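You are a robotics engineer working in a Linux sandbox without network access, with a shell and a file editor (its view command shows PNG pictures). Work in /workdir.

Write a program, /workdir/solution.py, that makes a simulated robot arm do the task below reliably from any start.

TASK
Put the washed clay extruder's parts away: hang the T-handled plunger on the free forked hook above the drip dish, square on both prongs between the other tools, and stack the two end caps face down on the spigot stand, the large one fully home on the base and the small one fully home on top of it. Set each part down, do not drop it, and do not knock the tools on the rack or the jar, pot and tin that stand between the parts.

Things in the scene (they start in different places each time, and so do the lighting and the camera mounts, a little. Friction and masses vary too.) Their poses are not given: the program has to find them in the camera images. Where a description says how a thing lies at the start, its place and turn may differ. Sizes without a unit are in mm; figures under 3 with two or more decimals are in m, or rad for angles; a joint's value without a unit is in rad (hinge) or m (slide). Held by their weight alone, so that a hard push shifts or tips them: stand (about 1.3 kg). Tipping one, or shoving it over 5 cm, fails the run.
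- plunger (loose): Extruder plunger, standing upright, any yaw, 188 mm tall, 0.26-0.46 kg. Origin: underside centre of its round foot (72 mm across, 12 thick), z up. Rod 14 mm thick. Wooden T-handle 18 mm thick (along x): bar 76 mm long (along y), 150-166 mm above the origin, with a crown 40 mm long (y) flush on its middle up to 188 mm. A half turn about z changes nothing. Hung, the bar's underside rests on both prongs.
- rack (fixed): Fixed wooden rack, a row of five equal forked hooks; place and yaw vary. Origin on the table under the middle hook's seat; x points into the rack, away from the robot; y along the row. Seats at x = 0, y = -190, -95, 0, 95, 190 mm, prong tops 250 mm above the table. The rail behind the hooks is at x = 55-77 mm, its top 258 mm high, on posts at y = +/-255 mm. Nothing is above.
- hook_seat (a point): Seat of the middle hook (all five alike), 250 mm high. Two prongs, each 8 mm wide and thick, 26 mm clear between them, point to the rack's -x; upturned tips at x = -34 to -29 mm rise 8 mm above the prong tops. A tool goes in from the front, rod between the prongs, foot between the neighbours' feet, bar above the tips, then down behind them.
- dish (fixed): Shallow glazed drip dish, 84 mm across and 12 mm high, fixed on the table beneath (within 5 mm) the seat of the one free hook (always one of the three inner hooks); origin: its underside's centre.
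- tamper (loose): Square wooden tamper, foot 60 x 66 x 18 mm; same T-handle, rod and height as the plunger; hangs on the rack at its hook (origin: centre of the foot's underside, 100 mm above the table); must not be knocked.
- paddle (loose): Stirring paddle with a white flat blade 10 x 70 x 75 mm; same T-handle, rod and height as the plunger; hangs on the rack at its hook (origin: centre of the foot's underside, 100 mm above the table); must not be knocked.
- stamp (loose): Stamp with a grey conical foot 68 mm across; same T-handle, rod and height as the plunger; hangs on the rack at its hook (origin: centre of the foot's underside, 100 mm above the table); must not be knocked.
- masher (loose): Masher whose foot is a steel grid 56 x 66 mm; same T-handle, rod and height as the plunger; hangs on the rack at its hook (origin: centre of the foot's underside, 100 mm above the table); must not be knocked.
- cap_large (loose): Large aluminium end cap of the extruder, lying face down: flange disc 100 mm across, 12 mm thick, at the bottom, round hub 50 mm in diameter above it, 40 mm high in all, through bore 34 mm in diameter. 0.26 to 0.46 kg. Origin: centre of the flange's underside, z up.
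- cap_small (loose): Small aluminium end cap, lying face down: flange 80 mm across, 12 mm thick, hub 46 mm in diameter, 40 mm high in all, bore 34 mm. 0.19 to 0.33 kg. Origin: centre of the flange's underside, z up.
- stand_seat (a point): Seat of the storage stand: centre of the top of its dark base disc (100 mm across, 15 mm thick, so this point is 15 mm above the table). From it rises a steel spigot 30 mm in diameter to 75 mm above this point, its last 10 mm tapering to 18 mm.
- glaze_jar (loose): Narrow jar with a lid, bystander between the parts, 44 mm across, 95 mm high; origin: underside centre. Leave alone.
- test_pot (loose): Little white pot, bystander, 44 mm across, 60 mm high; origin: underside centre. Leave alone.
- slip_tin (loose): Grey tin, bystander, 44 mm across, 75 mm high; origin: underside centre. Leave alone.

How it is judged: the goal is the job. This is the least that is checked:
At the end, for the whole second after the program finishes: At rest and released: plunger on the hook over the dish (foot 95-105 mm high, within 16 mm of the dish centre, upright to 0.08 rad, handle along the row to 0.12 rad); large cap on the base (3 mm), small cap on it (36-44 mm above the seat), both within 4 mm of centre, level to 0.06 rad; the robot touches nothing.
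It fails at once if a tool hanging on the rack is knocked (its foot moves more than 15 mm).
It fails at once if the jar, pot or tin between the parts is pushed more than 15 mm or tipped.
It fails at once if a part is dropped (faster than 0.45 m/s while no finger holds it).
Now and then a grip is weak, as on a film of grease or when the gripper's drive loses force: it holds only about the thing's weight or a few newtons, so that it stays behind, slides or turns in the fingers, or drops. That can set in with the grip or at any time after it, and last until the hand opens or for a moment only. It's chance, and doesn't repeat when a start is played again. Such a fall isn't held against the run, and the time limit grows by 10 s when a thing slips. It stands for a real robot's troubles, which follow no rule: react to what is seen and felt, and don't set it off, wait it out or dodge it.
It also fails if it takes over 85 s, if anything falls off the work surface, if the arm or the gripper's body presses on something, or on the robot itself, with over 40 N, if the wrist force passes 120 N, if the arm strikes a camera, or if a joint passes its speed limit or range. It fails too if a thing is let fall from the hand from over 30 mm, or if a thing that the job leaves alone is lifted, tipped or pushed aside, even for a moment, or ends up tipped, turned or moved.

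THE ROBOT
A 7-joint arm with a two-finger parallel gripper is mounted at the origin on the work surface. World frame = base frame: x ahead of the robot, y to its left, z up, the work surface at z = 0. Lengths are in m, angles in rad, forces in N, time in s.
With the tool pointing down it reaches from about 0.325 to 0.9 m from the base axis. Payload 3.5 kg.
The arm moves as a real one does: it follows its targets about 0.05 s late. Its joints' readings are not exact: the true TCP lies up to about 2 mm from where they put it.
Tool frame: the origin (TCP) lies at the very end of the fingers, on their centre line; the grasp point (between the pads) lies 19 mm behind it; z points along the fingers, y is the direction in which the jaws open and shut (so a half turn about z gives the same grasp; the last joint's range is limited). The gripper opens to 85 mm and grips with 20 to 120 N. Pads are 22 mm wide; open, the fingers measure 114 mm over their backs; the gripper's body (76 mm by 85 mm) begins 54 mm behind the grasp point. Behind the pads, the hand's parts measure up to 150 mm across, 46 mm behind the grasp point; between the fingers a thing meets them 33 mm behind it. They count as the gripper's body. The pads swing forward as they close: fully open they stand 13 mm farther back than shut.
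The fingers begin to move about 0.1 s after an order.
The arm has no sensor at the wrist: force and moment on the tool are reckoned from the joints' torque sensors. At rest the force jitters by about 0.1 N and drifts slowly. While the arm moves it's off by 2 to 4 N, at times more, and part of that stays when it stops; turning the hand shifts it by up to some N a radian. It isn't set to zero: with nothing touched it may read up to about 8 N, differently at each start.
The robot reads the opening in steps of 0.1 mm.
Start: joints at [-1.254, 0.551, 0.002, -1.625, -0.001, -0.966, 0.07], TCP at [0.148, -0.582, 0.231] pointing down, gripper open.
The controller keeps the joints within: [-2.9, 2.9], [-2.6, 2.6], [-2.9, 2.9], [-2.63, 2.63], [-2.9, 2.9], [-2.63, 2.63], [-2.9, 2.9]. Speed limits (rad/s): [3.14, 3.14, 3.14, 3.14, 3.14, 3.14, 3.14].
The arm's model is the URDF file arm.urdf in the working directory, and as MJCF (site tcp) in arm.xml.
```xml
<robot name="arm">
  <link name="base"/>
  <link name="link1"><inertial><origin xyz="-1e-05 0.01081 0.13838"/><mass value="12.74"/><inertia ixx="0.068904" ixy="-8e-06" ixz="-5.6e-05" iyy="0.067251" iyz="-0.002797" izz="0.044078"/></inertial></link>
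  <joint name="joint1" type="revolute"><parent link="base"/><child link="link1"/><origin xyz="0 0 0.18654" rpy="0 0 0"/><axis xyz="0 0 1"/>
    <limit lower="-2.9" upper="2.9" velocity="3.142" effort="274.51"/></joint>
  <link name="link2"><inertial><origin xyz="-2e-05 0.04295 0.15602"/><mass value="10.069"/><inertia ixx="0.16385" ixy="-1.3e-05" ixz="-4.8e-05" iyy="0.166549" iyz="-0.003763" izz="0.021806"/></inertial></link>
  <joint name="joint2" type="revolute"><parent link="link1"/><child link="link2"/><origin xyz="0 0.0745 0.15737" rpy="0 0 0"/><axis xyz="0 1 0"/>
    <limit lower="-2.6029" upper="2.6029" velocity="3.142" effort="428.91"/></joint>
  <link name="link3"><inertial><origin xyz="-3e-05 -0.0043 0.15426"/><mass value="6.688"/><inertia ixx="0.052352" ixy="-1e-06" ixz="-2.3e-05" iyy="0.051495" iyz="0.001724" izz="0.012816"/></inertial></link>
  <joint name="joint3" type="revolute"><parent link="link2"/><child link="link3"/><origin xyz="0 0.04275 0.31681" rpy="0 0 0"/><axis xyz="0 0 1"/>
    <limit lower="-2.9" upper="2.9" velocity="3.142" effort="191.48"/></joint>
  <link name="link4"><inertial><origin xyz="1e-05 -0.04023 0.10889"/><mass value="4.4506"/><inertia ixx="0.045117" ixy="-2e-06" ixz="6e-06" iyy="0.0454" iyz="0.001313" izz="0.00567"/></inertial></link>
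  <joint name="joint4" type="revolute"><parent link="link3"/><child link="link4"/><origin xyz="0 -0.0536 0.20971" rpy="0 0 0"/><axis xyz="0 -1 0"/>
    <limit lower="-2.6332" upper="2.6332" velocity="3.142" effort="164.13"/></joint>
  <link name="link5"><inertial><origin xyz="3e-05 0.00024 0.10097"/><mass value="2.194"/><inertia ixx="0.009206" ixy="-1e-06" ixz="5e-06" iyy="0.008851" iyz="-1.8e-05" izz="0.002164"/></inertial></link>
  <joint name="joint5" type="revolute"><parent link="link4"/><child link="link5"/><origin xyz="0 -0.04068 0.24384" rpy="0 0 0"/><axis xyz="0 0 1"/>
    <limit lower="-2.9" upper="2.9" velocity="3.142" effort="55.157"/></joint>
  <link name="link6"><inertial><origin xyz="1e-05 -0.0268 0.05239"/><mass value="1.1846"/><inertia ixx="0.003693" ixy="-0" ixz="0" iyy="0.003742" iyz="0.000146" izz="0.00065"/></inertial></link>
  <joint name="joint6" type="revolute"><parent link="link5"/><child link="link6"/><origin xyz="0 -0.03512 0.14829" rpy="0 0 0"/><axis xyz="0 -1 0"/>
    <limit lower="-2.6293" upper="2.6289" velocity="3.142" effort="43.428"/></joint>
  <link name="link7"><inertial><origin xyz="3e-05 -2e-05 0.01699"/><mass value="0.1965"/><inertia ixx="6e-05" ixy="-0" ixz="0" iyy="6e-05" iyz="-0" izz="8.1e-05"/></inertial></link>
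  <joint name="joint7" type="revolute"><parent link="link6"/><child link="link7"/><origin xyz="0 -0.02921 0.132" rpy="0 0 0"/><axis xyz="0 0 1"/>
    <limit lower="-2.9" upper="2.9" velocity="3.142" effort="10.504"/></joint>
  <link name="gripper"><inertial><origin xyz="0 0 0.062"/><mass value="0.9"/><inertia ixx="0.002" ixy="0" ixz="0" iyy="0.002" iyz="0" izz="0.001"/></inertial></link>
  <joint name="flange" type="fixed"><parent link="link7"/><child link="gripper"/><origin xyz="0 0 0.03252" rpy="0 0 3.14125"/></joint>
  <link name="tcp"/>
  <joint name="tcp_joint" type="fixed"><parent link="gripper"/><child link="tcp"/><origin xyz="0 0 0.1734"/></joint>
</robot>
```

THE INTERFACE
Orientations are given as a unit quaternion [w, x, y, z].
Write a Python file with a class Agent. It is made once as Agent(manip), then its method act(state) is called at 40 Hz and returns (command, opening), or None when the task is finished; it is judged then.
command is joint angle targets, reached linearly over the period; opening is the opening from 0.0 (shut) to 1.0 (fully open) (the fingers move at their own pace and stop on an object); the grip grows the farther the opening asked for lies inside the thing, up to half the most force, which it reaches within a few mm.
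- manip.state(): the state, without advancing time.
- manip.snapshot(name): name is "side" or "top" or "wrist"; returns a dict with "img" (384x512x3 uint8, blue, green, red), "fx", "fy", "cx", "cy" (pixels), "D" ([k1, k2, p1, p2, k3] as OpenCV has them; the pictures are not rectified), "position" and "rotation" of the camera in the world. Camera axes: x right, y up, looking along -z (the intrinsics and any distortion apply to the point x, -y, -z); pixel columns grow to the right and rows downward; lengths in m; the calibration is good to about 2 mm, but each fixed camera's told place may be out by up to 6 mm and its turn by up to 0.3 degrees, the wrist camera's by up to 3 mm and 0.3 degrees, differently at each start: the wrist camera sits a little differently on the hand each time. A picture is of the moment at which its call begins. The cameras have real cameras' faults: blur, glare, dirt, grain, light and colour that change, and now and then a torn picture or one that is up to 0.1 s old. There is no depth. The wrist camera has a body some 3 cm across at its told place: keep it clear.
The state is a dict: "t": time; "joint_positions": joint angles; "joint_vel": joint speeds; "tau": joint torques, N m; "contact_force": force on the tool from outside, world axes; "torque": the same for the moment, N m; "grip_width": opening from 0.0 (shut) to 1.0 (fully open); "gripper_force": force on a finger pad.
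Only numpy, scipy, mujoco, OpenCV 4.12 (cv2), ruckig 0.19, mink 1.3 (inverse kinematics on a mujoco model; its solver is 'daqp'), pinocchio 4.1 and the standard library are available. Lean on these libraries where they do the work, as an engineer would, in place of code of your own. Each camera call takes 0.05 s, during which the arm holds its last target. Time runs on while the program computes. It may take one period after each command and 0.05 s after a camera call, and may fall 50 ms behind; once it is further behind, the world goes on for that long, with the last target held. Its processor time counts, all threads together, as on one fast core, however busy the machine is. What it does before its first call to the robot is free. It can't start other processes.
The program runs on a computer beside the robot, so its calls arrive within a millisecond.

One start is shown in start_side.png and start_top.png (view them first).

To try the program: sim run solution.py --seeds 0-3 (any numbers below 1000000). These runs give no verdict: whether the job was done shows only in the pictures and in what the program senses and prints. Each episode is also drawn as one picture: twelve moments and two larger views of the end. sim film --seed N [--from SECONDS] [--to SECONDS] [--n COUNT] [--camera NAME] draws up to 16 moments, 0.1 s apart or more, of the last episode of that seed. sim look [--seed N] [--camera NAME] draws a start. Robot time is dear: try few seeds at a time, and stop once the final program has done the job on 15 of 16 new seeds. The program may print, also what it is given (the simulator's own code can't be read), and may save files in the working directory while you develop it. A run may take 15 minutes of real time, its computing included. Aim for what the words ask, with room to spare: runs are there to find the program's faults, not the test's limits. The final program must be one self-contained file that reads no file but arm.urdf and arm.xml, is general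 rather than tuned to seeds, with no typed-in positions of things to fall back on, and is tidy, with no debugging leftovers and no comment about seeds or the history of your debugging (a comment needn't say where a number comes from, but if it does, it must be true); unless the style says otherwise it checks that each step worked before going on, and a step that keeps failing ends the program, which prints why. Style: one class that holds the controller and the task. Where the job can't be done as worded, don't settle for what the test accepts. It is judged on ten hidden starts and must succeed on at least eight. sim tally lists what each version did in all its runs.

View /workdir/start_side.png

View /workdir/start_top.png

```bash
cd /workdir; ls -la; cat arm.xml; sim --help; nproc; python3 --version
```

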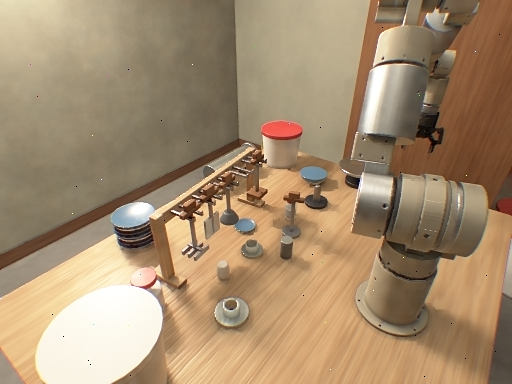

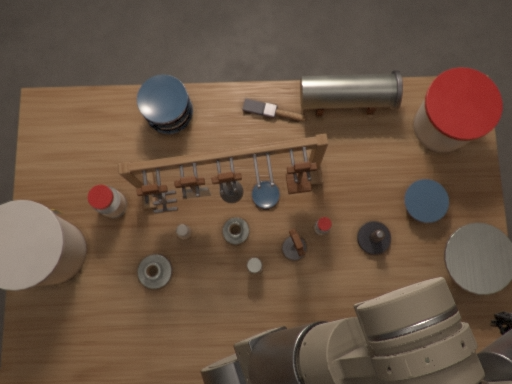

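```text
total 508
drwxr-xr-x  3 agent agent   4096 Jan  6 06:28 .
drwxr-xr-x 23 root  root    4096 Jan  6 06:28 ..
-rw-r--r--  1 agent agent   3490 Jan  1  1970 arm.urdf
-rw-r--r--  1 agent agent   2423 Jan  1  1970 arm.xml
drwxr-xr-x  2 agent agent   4096 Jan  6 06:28 pics
-rw-r--r--  1 agent agent 257845 Jan  1  1970 start_side.png
-rw-r--r--  1 agent agent 238768 Jan  1  1970 start_top.png
<mujoco model="arm">
  <compiler angle="radian" eulerseq="XYZ"/>
  <worldbody>
    <body name="link1" pos="0 0 0.18654" euler="0 0 0">
      <joint name="joint1" axis="0 0 1" range="-2.9 2.9" armature="5.45"/>
      <inertial pos="-1e-05 0.01081 0.13838" mass="12.74" fullinertia="0.068904 0.067251 0.044078 -8e-06 -5.6e-05 -0.002797"/>
      <body name="link2" pos="0 0.0745 0.15737" euler="0 0 0">
        <joint name="joint2" axis="0 1 0" range="-2.6029 2.6029" armature="14.2"/>
        <inertial pos="-2e-05 0.04295 0.15602" mass="10.069" fullinertia="0.16385 0.166549 0.021806 -1.3e-05 -4.8e-05 -0.003763"/>
        <body name="link3" pos="0 0.04275 0.31681" euler="0 0 0">
          <joint name="joint3" axis="0 0 1" range="-2.9 2.9" armature="2.94"/>
          <inertial pos="-3e-05 -0.0043 0.15426" mass="6.688" fullinertia="0.052352 0.051495 0.012816 -1e-06 -2.3e-05 0.001724"/>
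          <body name="link4" pos="0 -0.0536 0.20971" euler="0 0 0">
            <joint name="joint4" axis="0 -1 0" range="-2.6332 2.6332" armature="2.82"/>
            <inertial pos="1e-05 -0.04023 0.10889" mass="4.4506" fullinertia="0.045117 0.0454 0.00567 -2e-06 6e-06 0.001313"/>
            <body name="link5" pos="0 -0.04068 0.24384" euler="0 0 0">
              <joint name="joint5" axis="0 0 1" range="-2.9 2.9" armature="0.513"/>
              <inertial pos="3e-05 0.00024 0.10097" mass="2.194" fullinertia="0.009206 0.008851 0.002164 -1e-06 5e-06 -1.8e-05"/>
              <body name="link6" pos="0 -0.03512 0.14829" euler="0 0 0">
                <joint name="joint6" axis="0 -1 0" range="-2.6293 2.6289" armature="0.218"/>
                <inertial pos="1e-05 -0.0268 0.05239" mass="1.1846" fullinertia="0.003693 0.003742 0.00065 -0 0 0.000146"/>
                <body name="link7" pos="0 -0.02921 0.132" euler="0 0 0">
                  <joint name="joint7" axis="0 0 1" range="-2.9 2.9" armature="0.0408"/>
                  <inertial pos="3e-05 -2e-05 0.01699" mass="0.1965" fullinertia="6e-05 6e-05 8.1e-05 -0 0 -0"/>
                  <body name="gripper" pos="0 0 0.03252" euler="0 0 3.14125">
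                    <inertial pos="0 0 0.062" mass="0.9" diaginertia="0.002 0.002 0.001"/>
                    <site name="tcp" pos="0 0 0.1734"/>
                  </body>
                </body>
              </body>
            </body>
          </body>
        </body>
      </body>
    </body>
  </worldbody>
</mujoco>usage: sim [-h] {run,look,film,tally} ...

positional arguments:
  {run,look,film,tally}

options:
  -h, --help            show this help message and exit
4
Python 3.13.15
```

```bash
cd /workdir; for c in run look film tally; do sim $c --help; done; ls pics; sim look --seed 1; sim look --seed 1 --camera wrist; ls pics
```

```bash
cd /workdir; python3 -c "
import cv2
for n in ['side','top']:
    i=cv2.imread(f'start_{n}.png'); print(i.shape)
    cv2.imwrite(f'/tmp/{n}.png',cv2.resize(i[100:340,100:420],None,fx=4,fy=4,interpolation=cv2.INTER_CUBIC))
"; pip list 2>/dev/null
```

```text
usage: sim run [-h] [--seeds SEEDS] [--film] program

positional arguments:
  program

options:
  -h, --help     show this help message and exit
  --seeds SEEDS
  --film
usage: sim look [-h] [--seed SEED] [--camera CAMERA]

options:
  -h, --help       show this help message and exit
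  --seed SEED
  --camera CAMERA
usage: sim film [-h] [--seed SEED] [--from START] [--to STOP] [--n N]
                [--camera CAMERA]

options:
  -h, --help       show this help message and exit
  --seed SEED
  --from START
  --to STOP
  --n N
  --camera CAMERA
usage: sim tally [-h] [program]

positional arguments:
  program

options:
  -h, --help  show this help message and exit
picture: /workdir/pics/look_1.png
picture: /workdir/pics/look_2.png
look_1.png
look_2.png
```

```text
(384, 512, 3)
(384, 512, 3)
```

View /workdir/pics/look_1.png

View /workdir/pics/look_2.png

View /tmp/side.png

View /tmp/top.png

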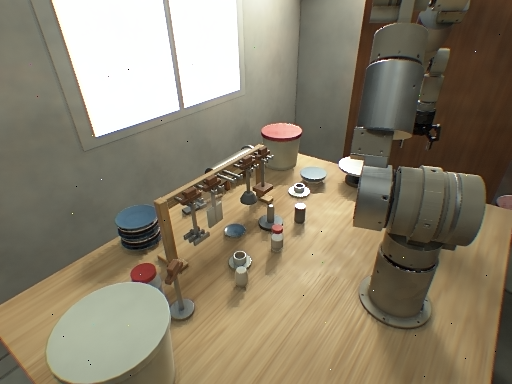

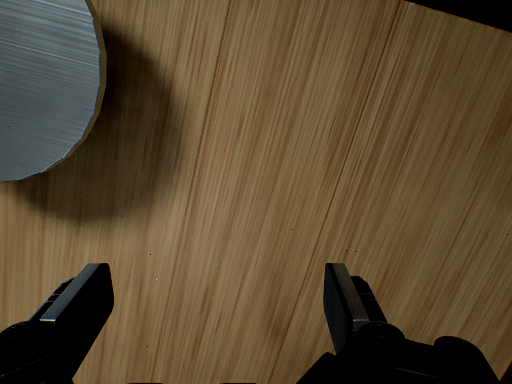

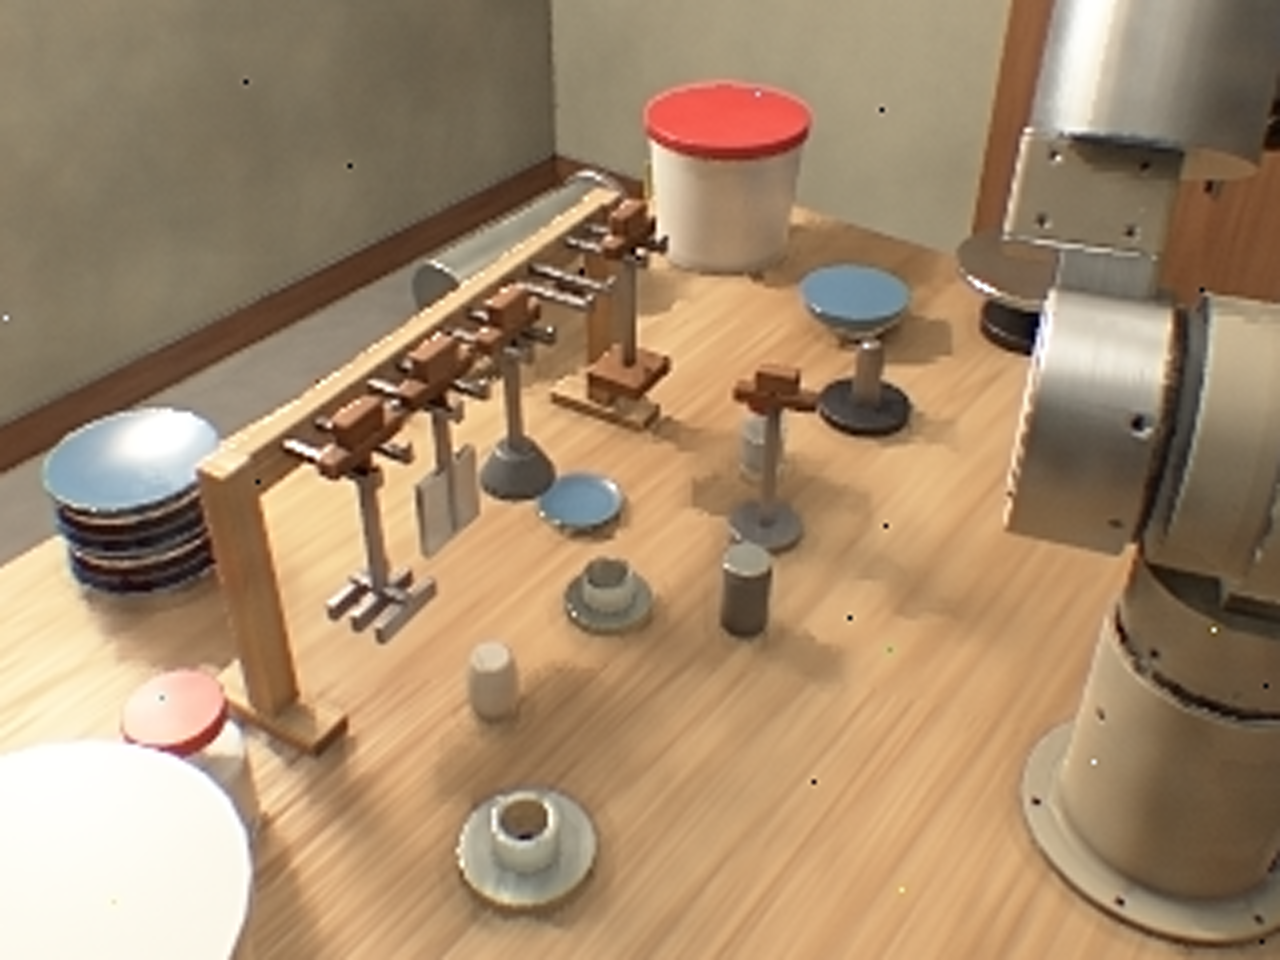

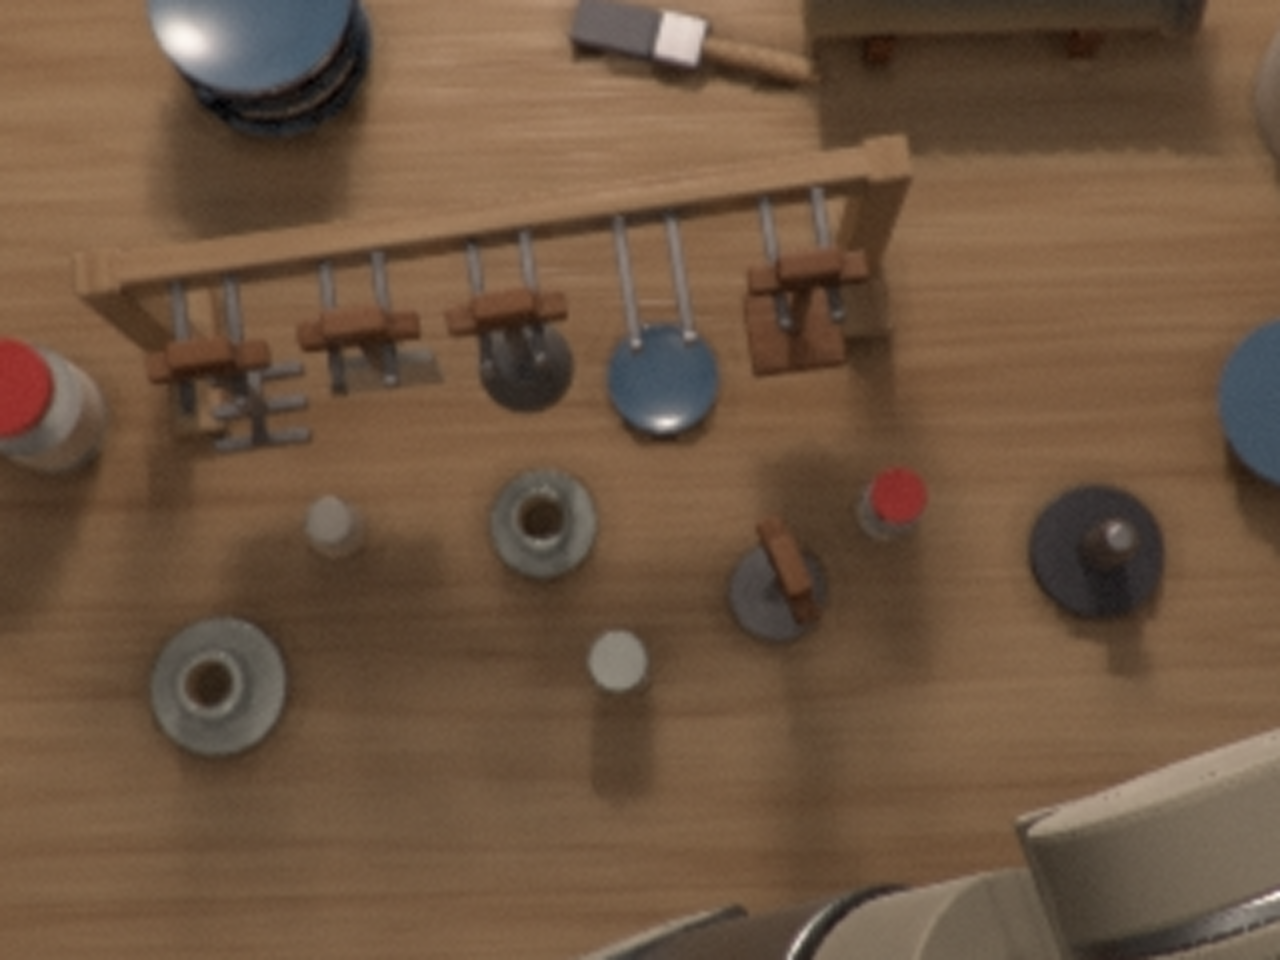

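```bash
cd /workdir; for s in 1 2 3 4 5 6 7 8 9 10 11 12; do sim look --seed $s --camera top; done; python3 -c "
import cv2,numpy as np
im=[cv2.imread(f'pics/look_{i}.png') for i in range(3,15)]
cv2.imwrite('/tmp/m.png',np.vstack([np.hstack(im[i*3:i*3+3]) for i in range(4)]))"
```

View /tmp/m.png

```text
picture: /workdir/pics/look_3.png
picture: /workdir/pics/look_4.png
picture: /workdir/pics/look_5.png
picture: /workdir/pics/look_6.png
picture: /workdir/pics/look_7.png
picture: /workdir/pics/look_8.png
picture: /workdir/pics/look_9.png
picture: /workdir/pics/look_10.png
picture: /workdir/pics/look_11.png
picture: /workdir/pics/look_12.png
picture: /workdir/pics/look_13.png
picture: /workdir/pics/look_14.png
```

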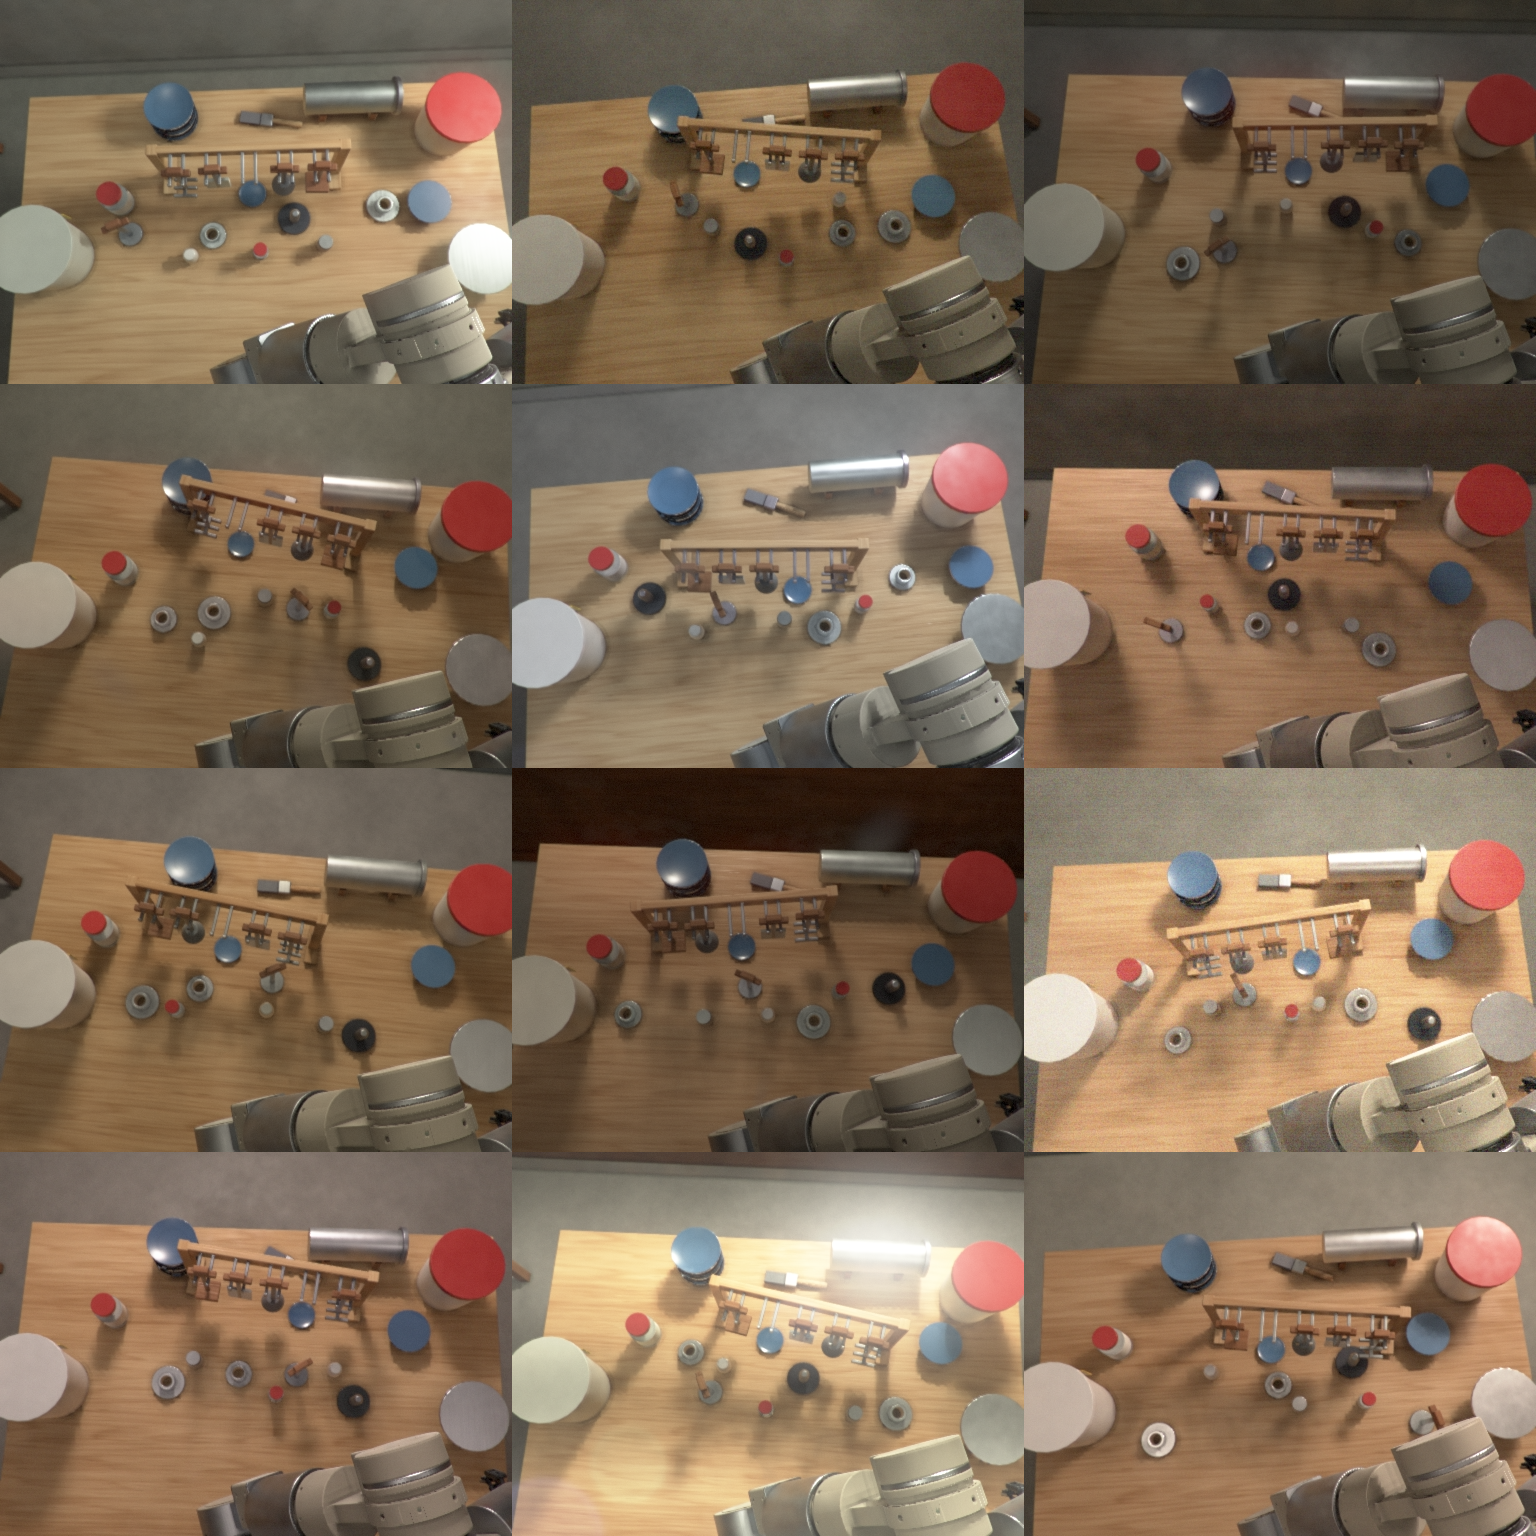

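```bash
cd /workdir; mkdir -p dev data; cat > dev/p0.py <<'E'
import numpy as np, pickle, mujoco, os,sys
class Agent:
    def __init__(s,m):
        s.m=m; s.k=0
        s.M=mujoco.MjModel.from_xml_path('arm.xml'); s.d=mujoco.MjData(s.M)
    def act(s,st):
        np.set_printoptions(precision=4,suppress=True)
        print(st, os.getcwd())
        s.d.qpos[:]=st['joint_positions']; mujoco.mj_forward(s.M,s.d)
        p=s.d.site_xpos[0];R=s.d.site_xmat[0].reshape(3,3); print(p,R)
        for n in ['top','side','wrist']:
            c=s.m.snapshot(n); print(n,{k:v for k,v in c.items() if k!='img'})
        pickle.dump(c,open('data/x.pkl','wb'))
        return None
E
sim run dev/p0.py --seeds 0; ls data pics
```

```text
seed 0: ran (1.45 s)
  peaks (forces smoothed over 0.04 s; joint_speed as a share of its limit): {'wrist_N': 0.17, 'joint_speed': 0.0}
  printed:
    {'t': 0.0, 'joint_positions': array([-1.2542,  0.5514,  0.0033, -1.63  ,  0.0001, -0.9655,  0.0703]), 'joint_vel': array([-0.0041, -0.0007, -0.0028, -0.0002,  0.0001,  0.0026,  0.0003]), 'tau': array([ -1.7839, -71.436 ,  -7.1787,  18.3607,  -1.9134,   0.2596,
             0.0939]), 'contact_force': array([ 2.0804,  1.6209, -2.5634]), 'torque': array([ 0.2734, -0.2324,  0.0741]), 'gripper_force': 0.0, 'grip_width': 0.9997072599531617} /workdir
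    [ 0.148  -0.5784  0.2294] [[ 0.2469 -0.9691  0.    ]
     [-0.969  -0.2468  0.0056]
     [-0.0054 -0.0014 -1.    ]]
    top {'fx': 484.05333333333334, 'fy': 484.05333333333334, 'cx': 268.94, 'cy': 202.91333333333333, 'D': array([-0.0024,  0.    ,  0.    ,  0.    ,  0.    ]), 'position': array([ 0.2505, -0.023 ,  1.4387]), 'rotation': array([-0.6949, -0.0749,  0.075 ,  0.7113])}
    side {'fx': 318.72, 'fy': 318.72, 'cx': 254.3, 'cy': 197.9, 'D': array([0.0368, 0.    , 0.    , 0.    , 0.    ]), 'position': array([-0.0709,  0.7435,  0.7657]), 'rotation': array([-0.2913, -0.1532,  0.4595,  0.825 ])}
    wrist {'fx': 368.264, 'fy': 368.184, 'cx': 257.132, 'cy': 189.212, 'D': array([ 0.007 , -0.0472, -0.0008,  0.0008,  0.0321]), 'position': array([ 0.1541, -0.6613,  0.3716]), 'rotation': array([-0.1231,  0.0201, -0.1607,  0.9791])}
1 run
data:
x.pkl

pics:
look_1.png
look_10.png
look_11.png
look_12.png
look_13.png
look_14.png
look_2.png
look_3.png
look_4.png
look_5.png
look_6.png
look_7.png
look_8.png
look_9.png
```

```bash
cd /workdir; cat > /tmp/a.py <<'E'
import numpy as np,pickle,mujoco
from scipy.spatial.transform import Rotation as Ro
np.set_printoptions(precision=4,suppress=True)
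M=mujoco.MjModel.from_xml_path('arm.xml');d=mujoco.MjData(M)
d.qpos[:]=[-1.2542,  0.5514,  0.0033, -1.63  ,  0.0001, -0.9655,  0.0703];mujoco.mj_forward(M,d)
p=d.site_xpos[0];R=d.site_xmat[0].reshape(3,3)
c=pickle.load(open('data/x.pkl','rb'))
Rc=Ro.from_quat(c['rotation'],scalar_first=True).as_matrix()
print(R.T@(c['position']-p));print(R.T@Rc)
print(d.xpos)
E
python3 /tmp/a.py
```

```text
[ 0.0811  0.0144 -0.1427]
[[ 0.0007  0.9493  0.3145]
 [ 1.     -0.0002 -0.0014]
 [-0.0013  0.3145 -0.9493]]
[[ 0.      0.      0.    ]
 [ 0.      0.      0.1865]
 [ 0.0708  0.0232  0.3439]
 [ 0.1631 -0.1212  0.6138]
 [ 0.1464 -0.2425  0.7923]
 [ 0.1707 -0.4448  0.6524]
 [ 0.1757 -0.5712  0.5673]
 [ 0.148  -0.5796  0.4353]
 [ 0.148  -0.5794  0.4028]]
```

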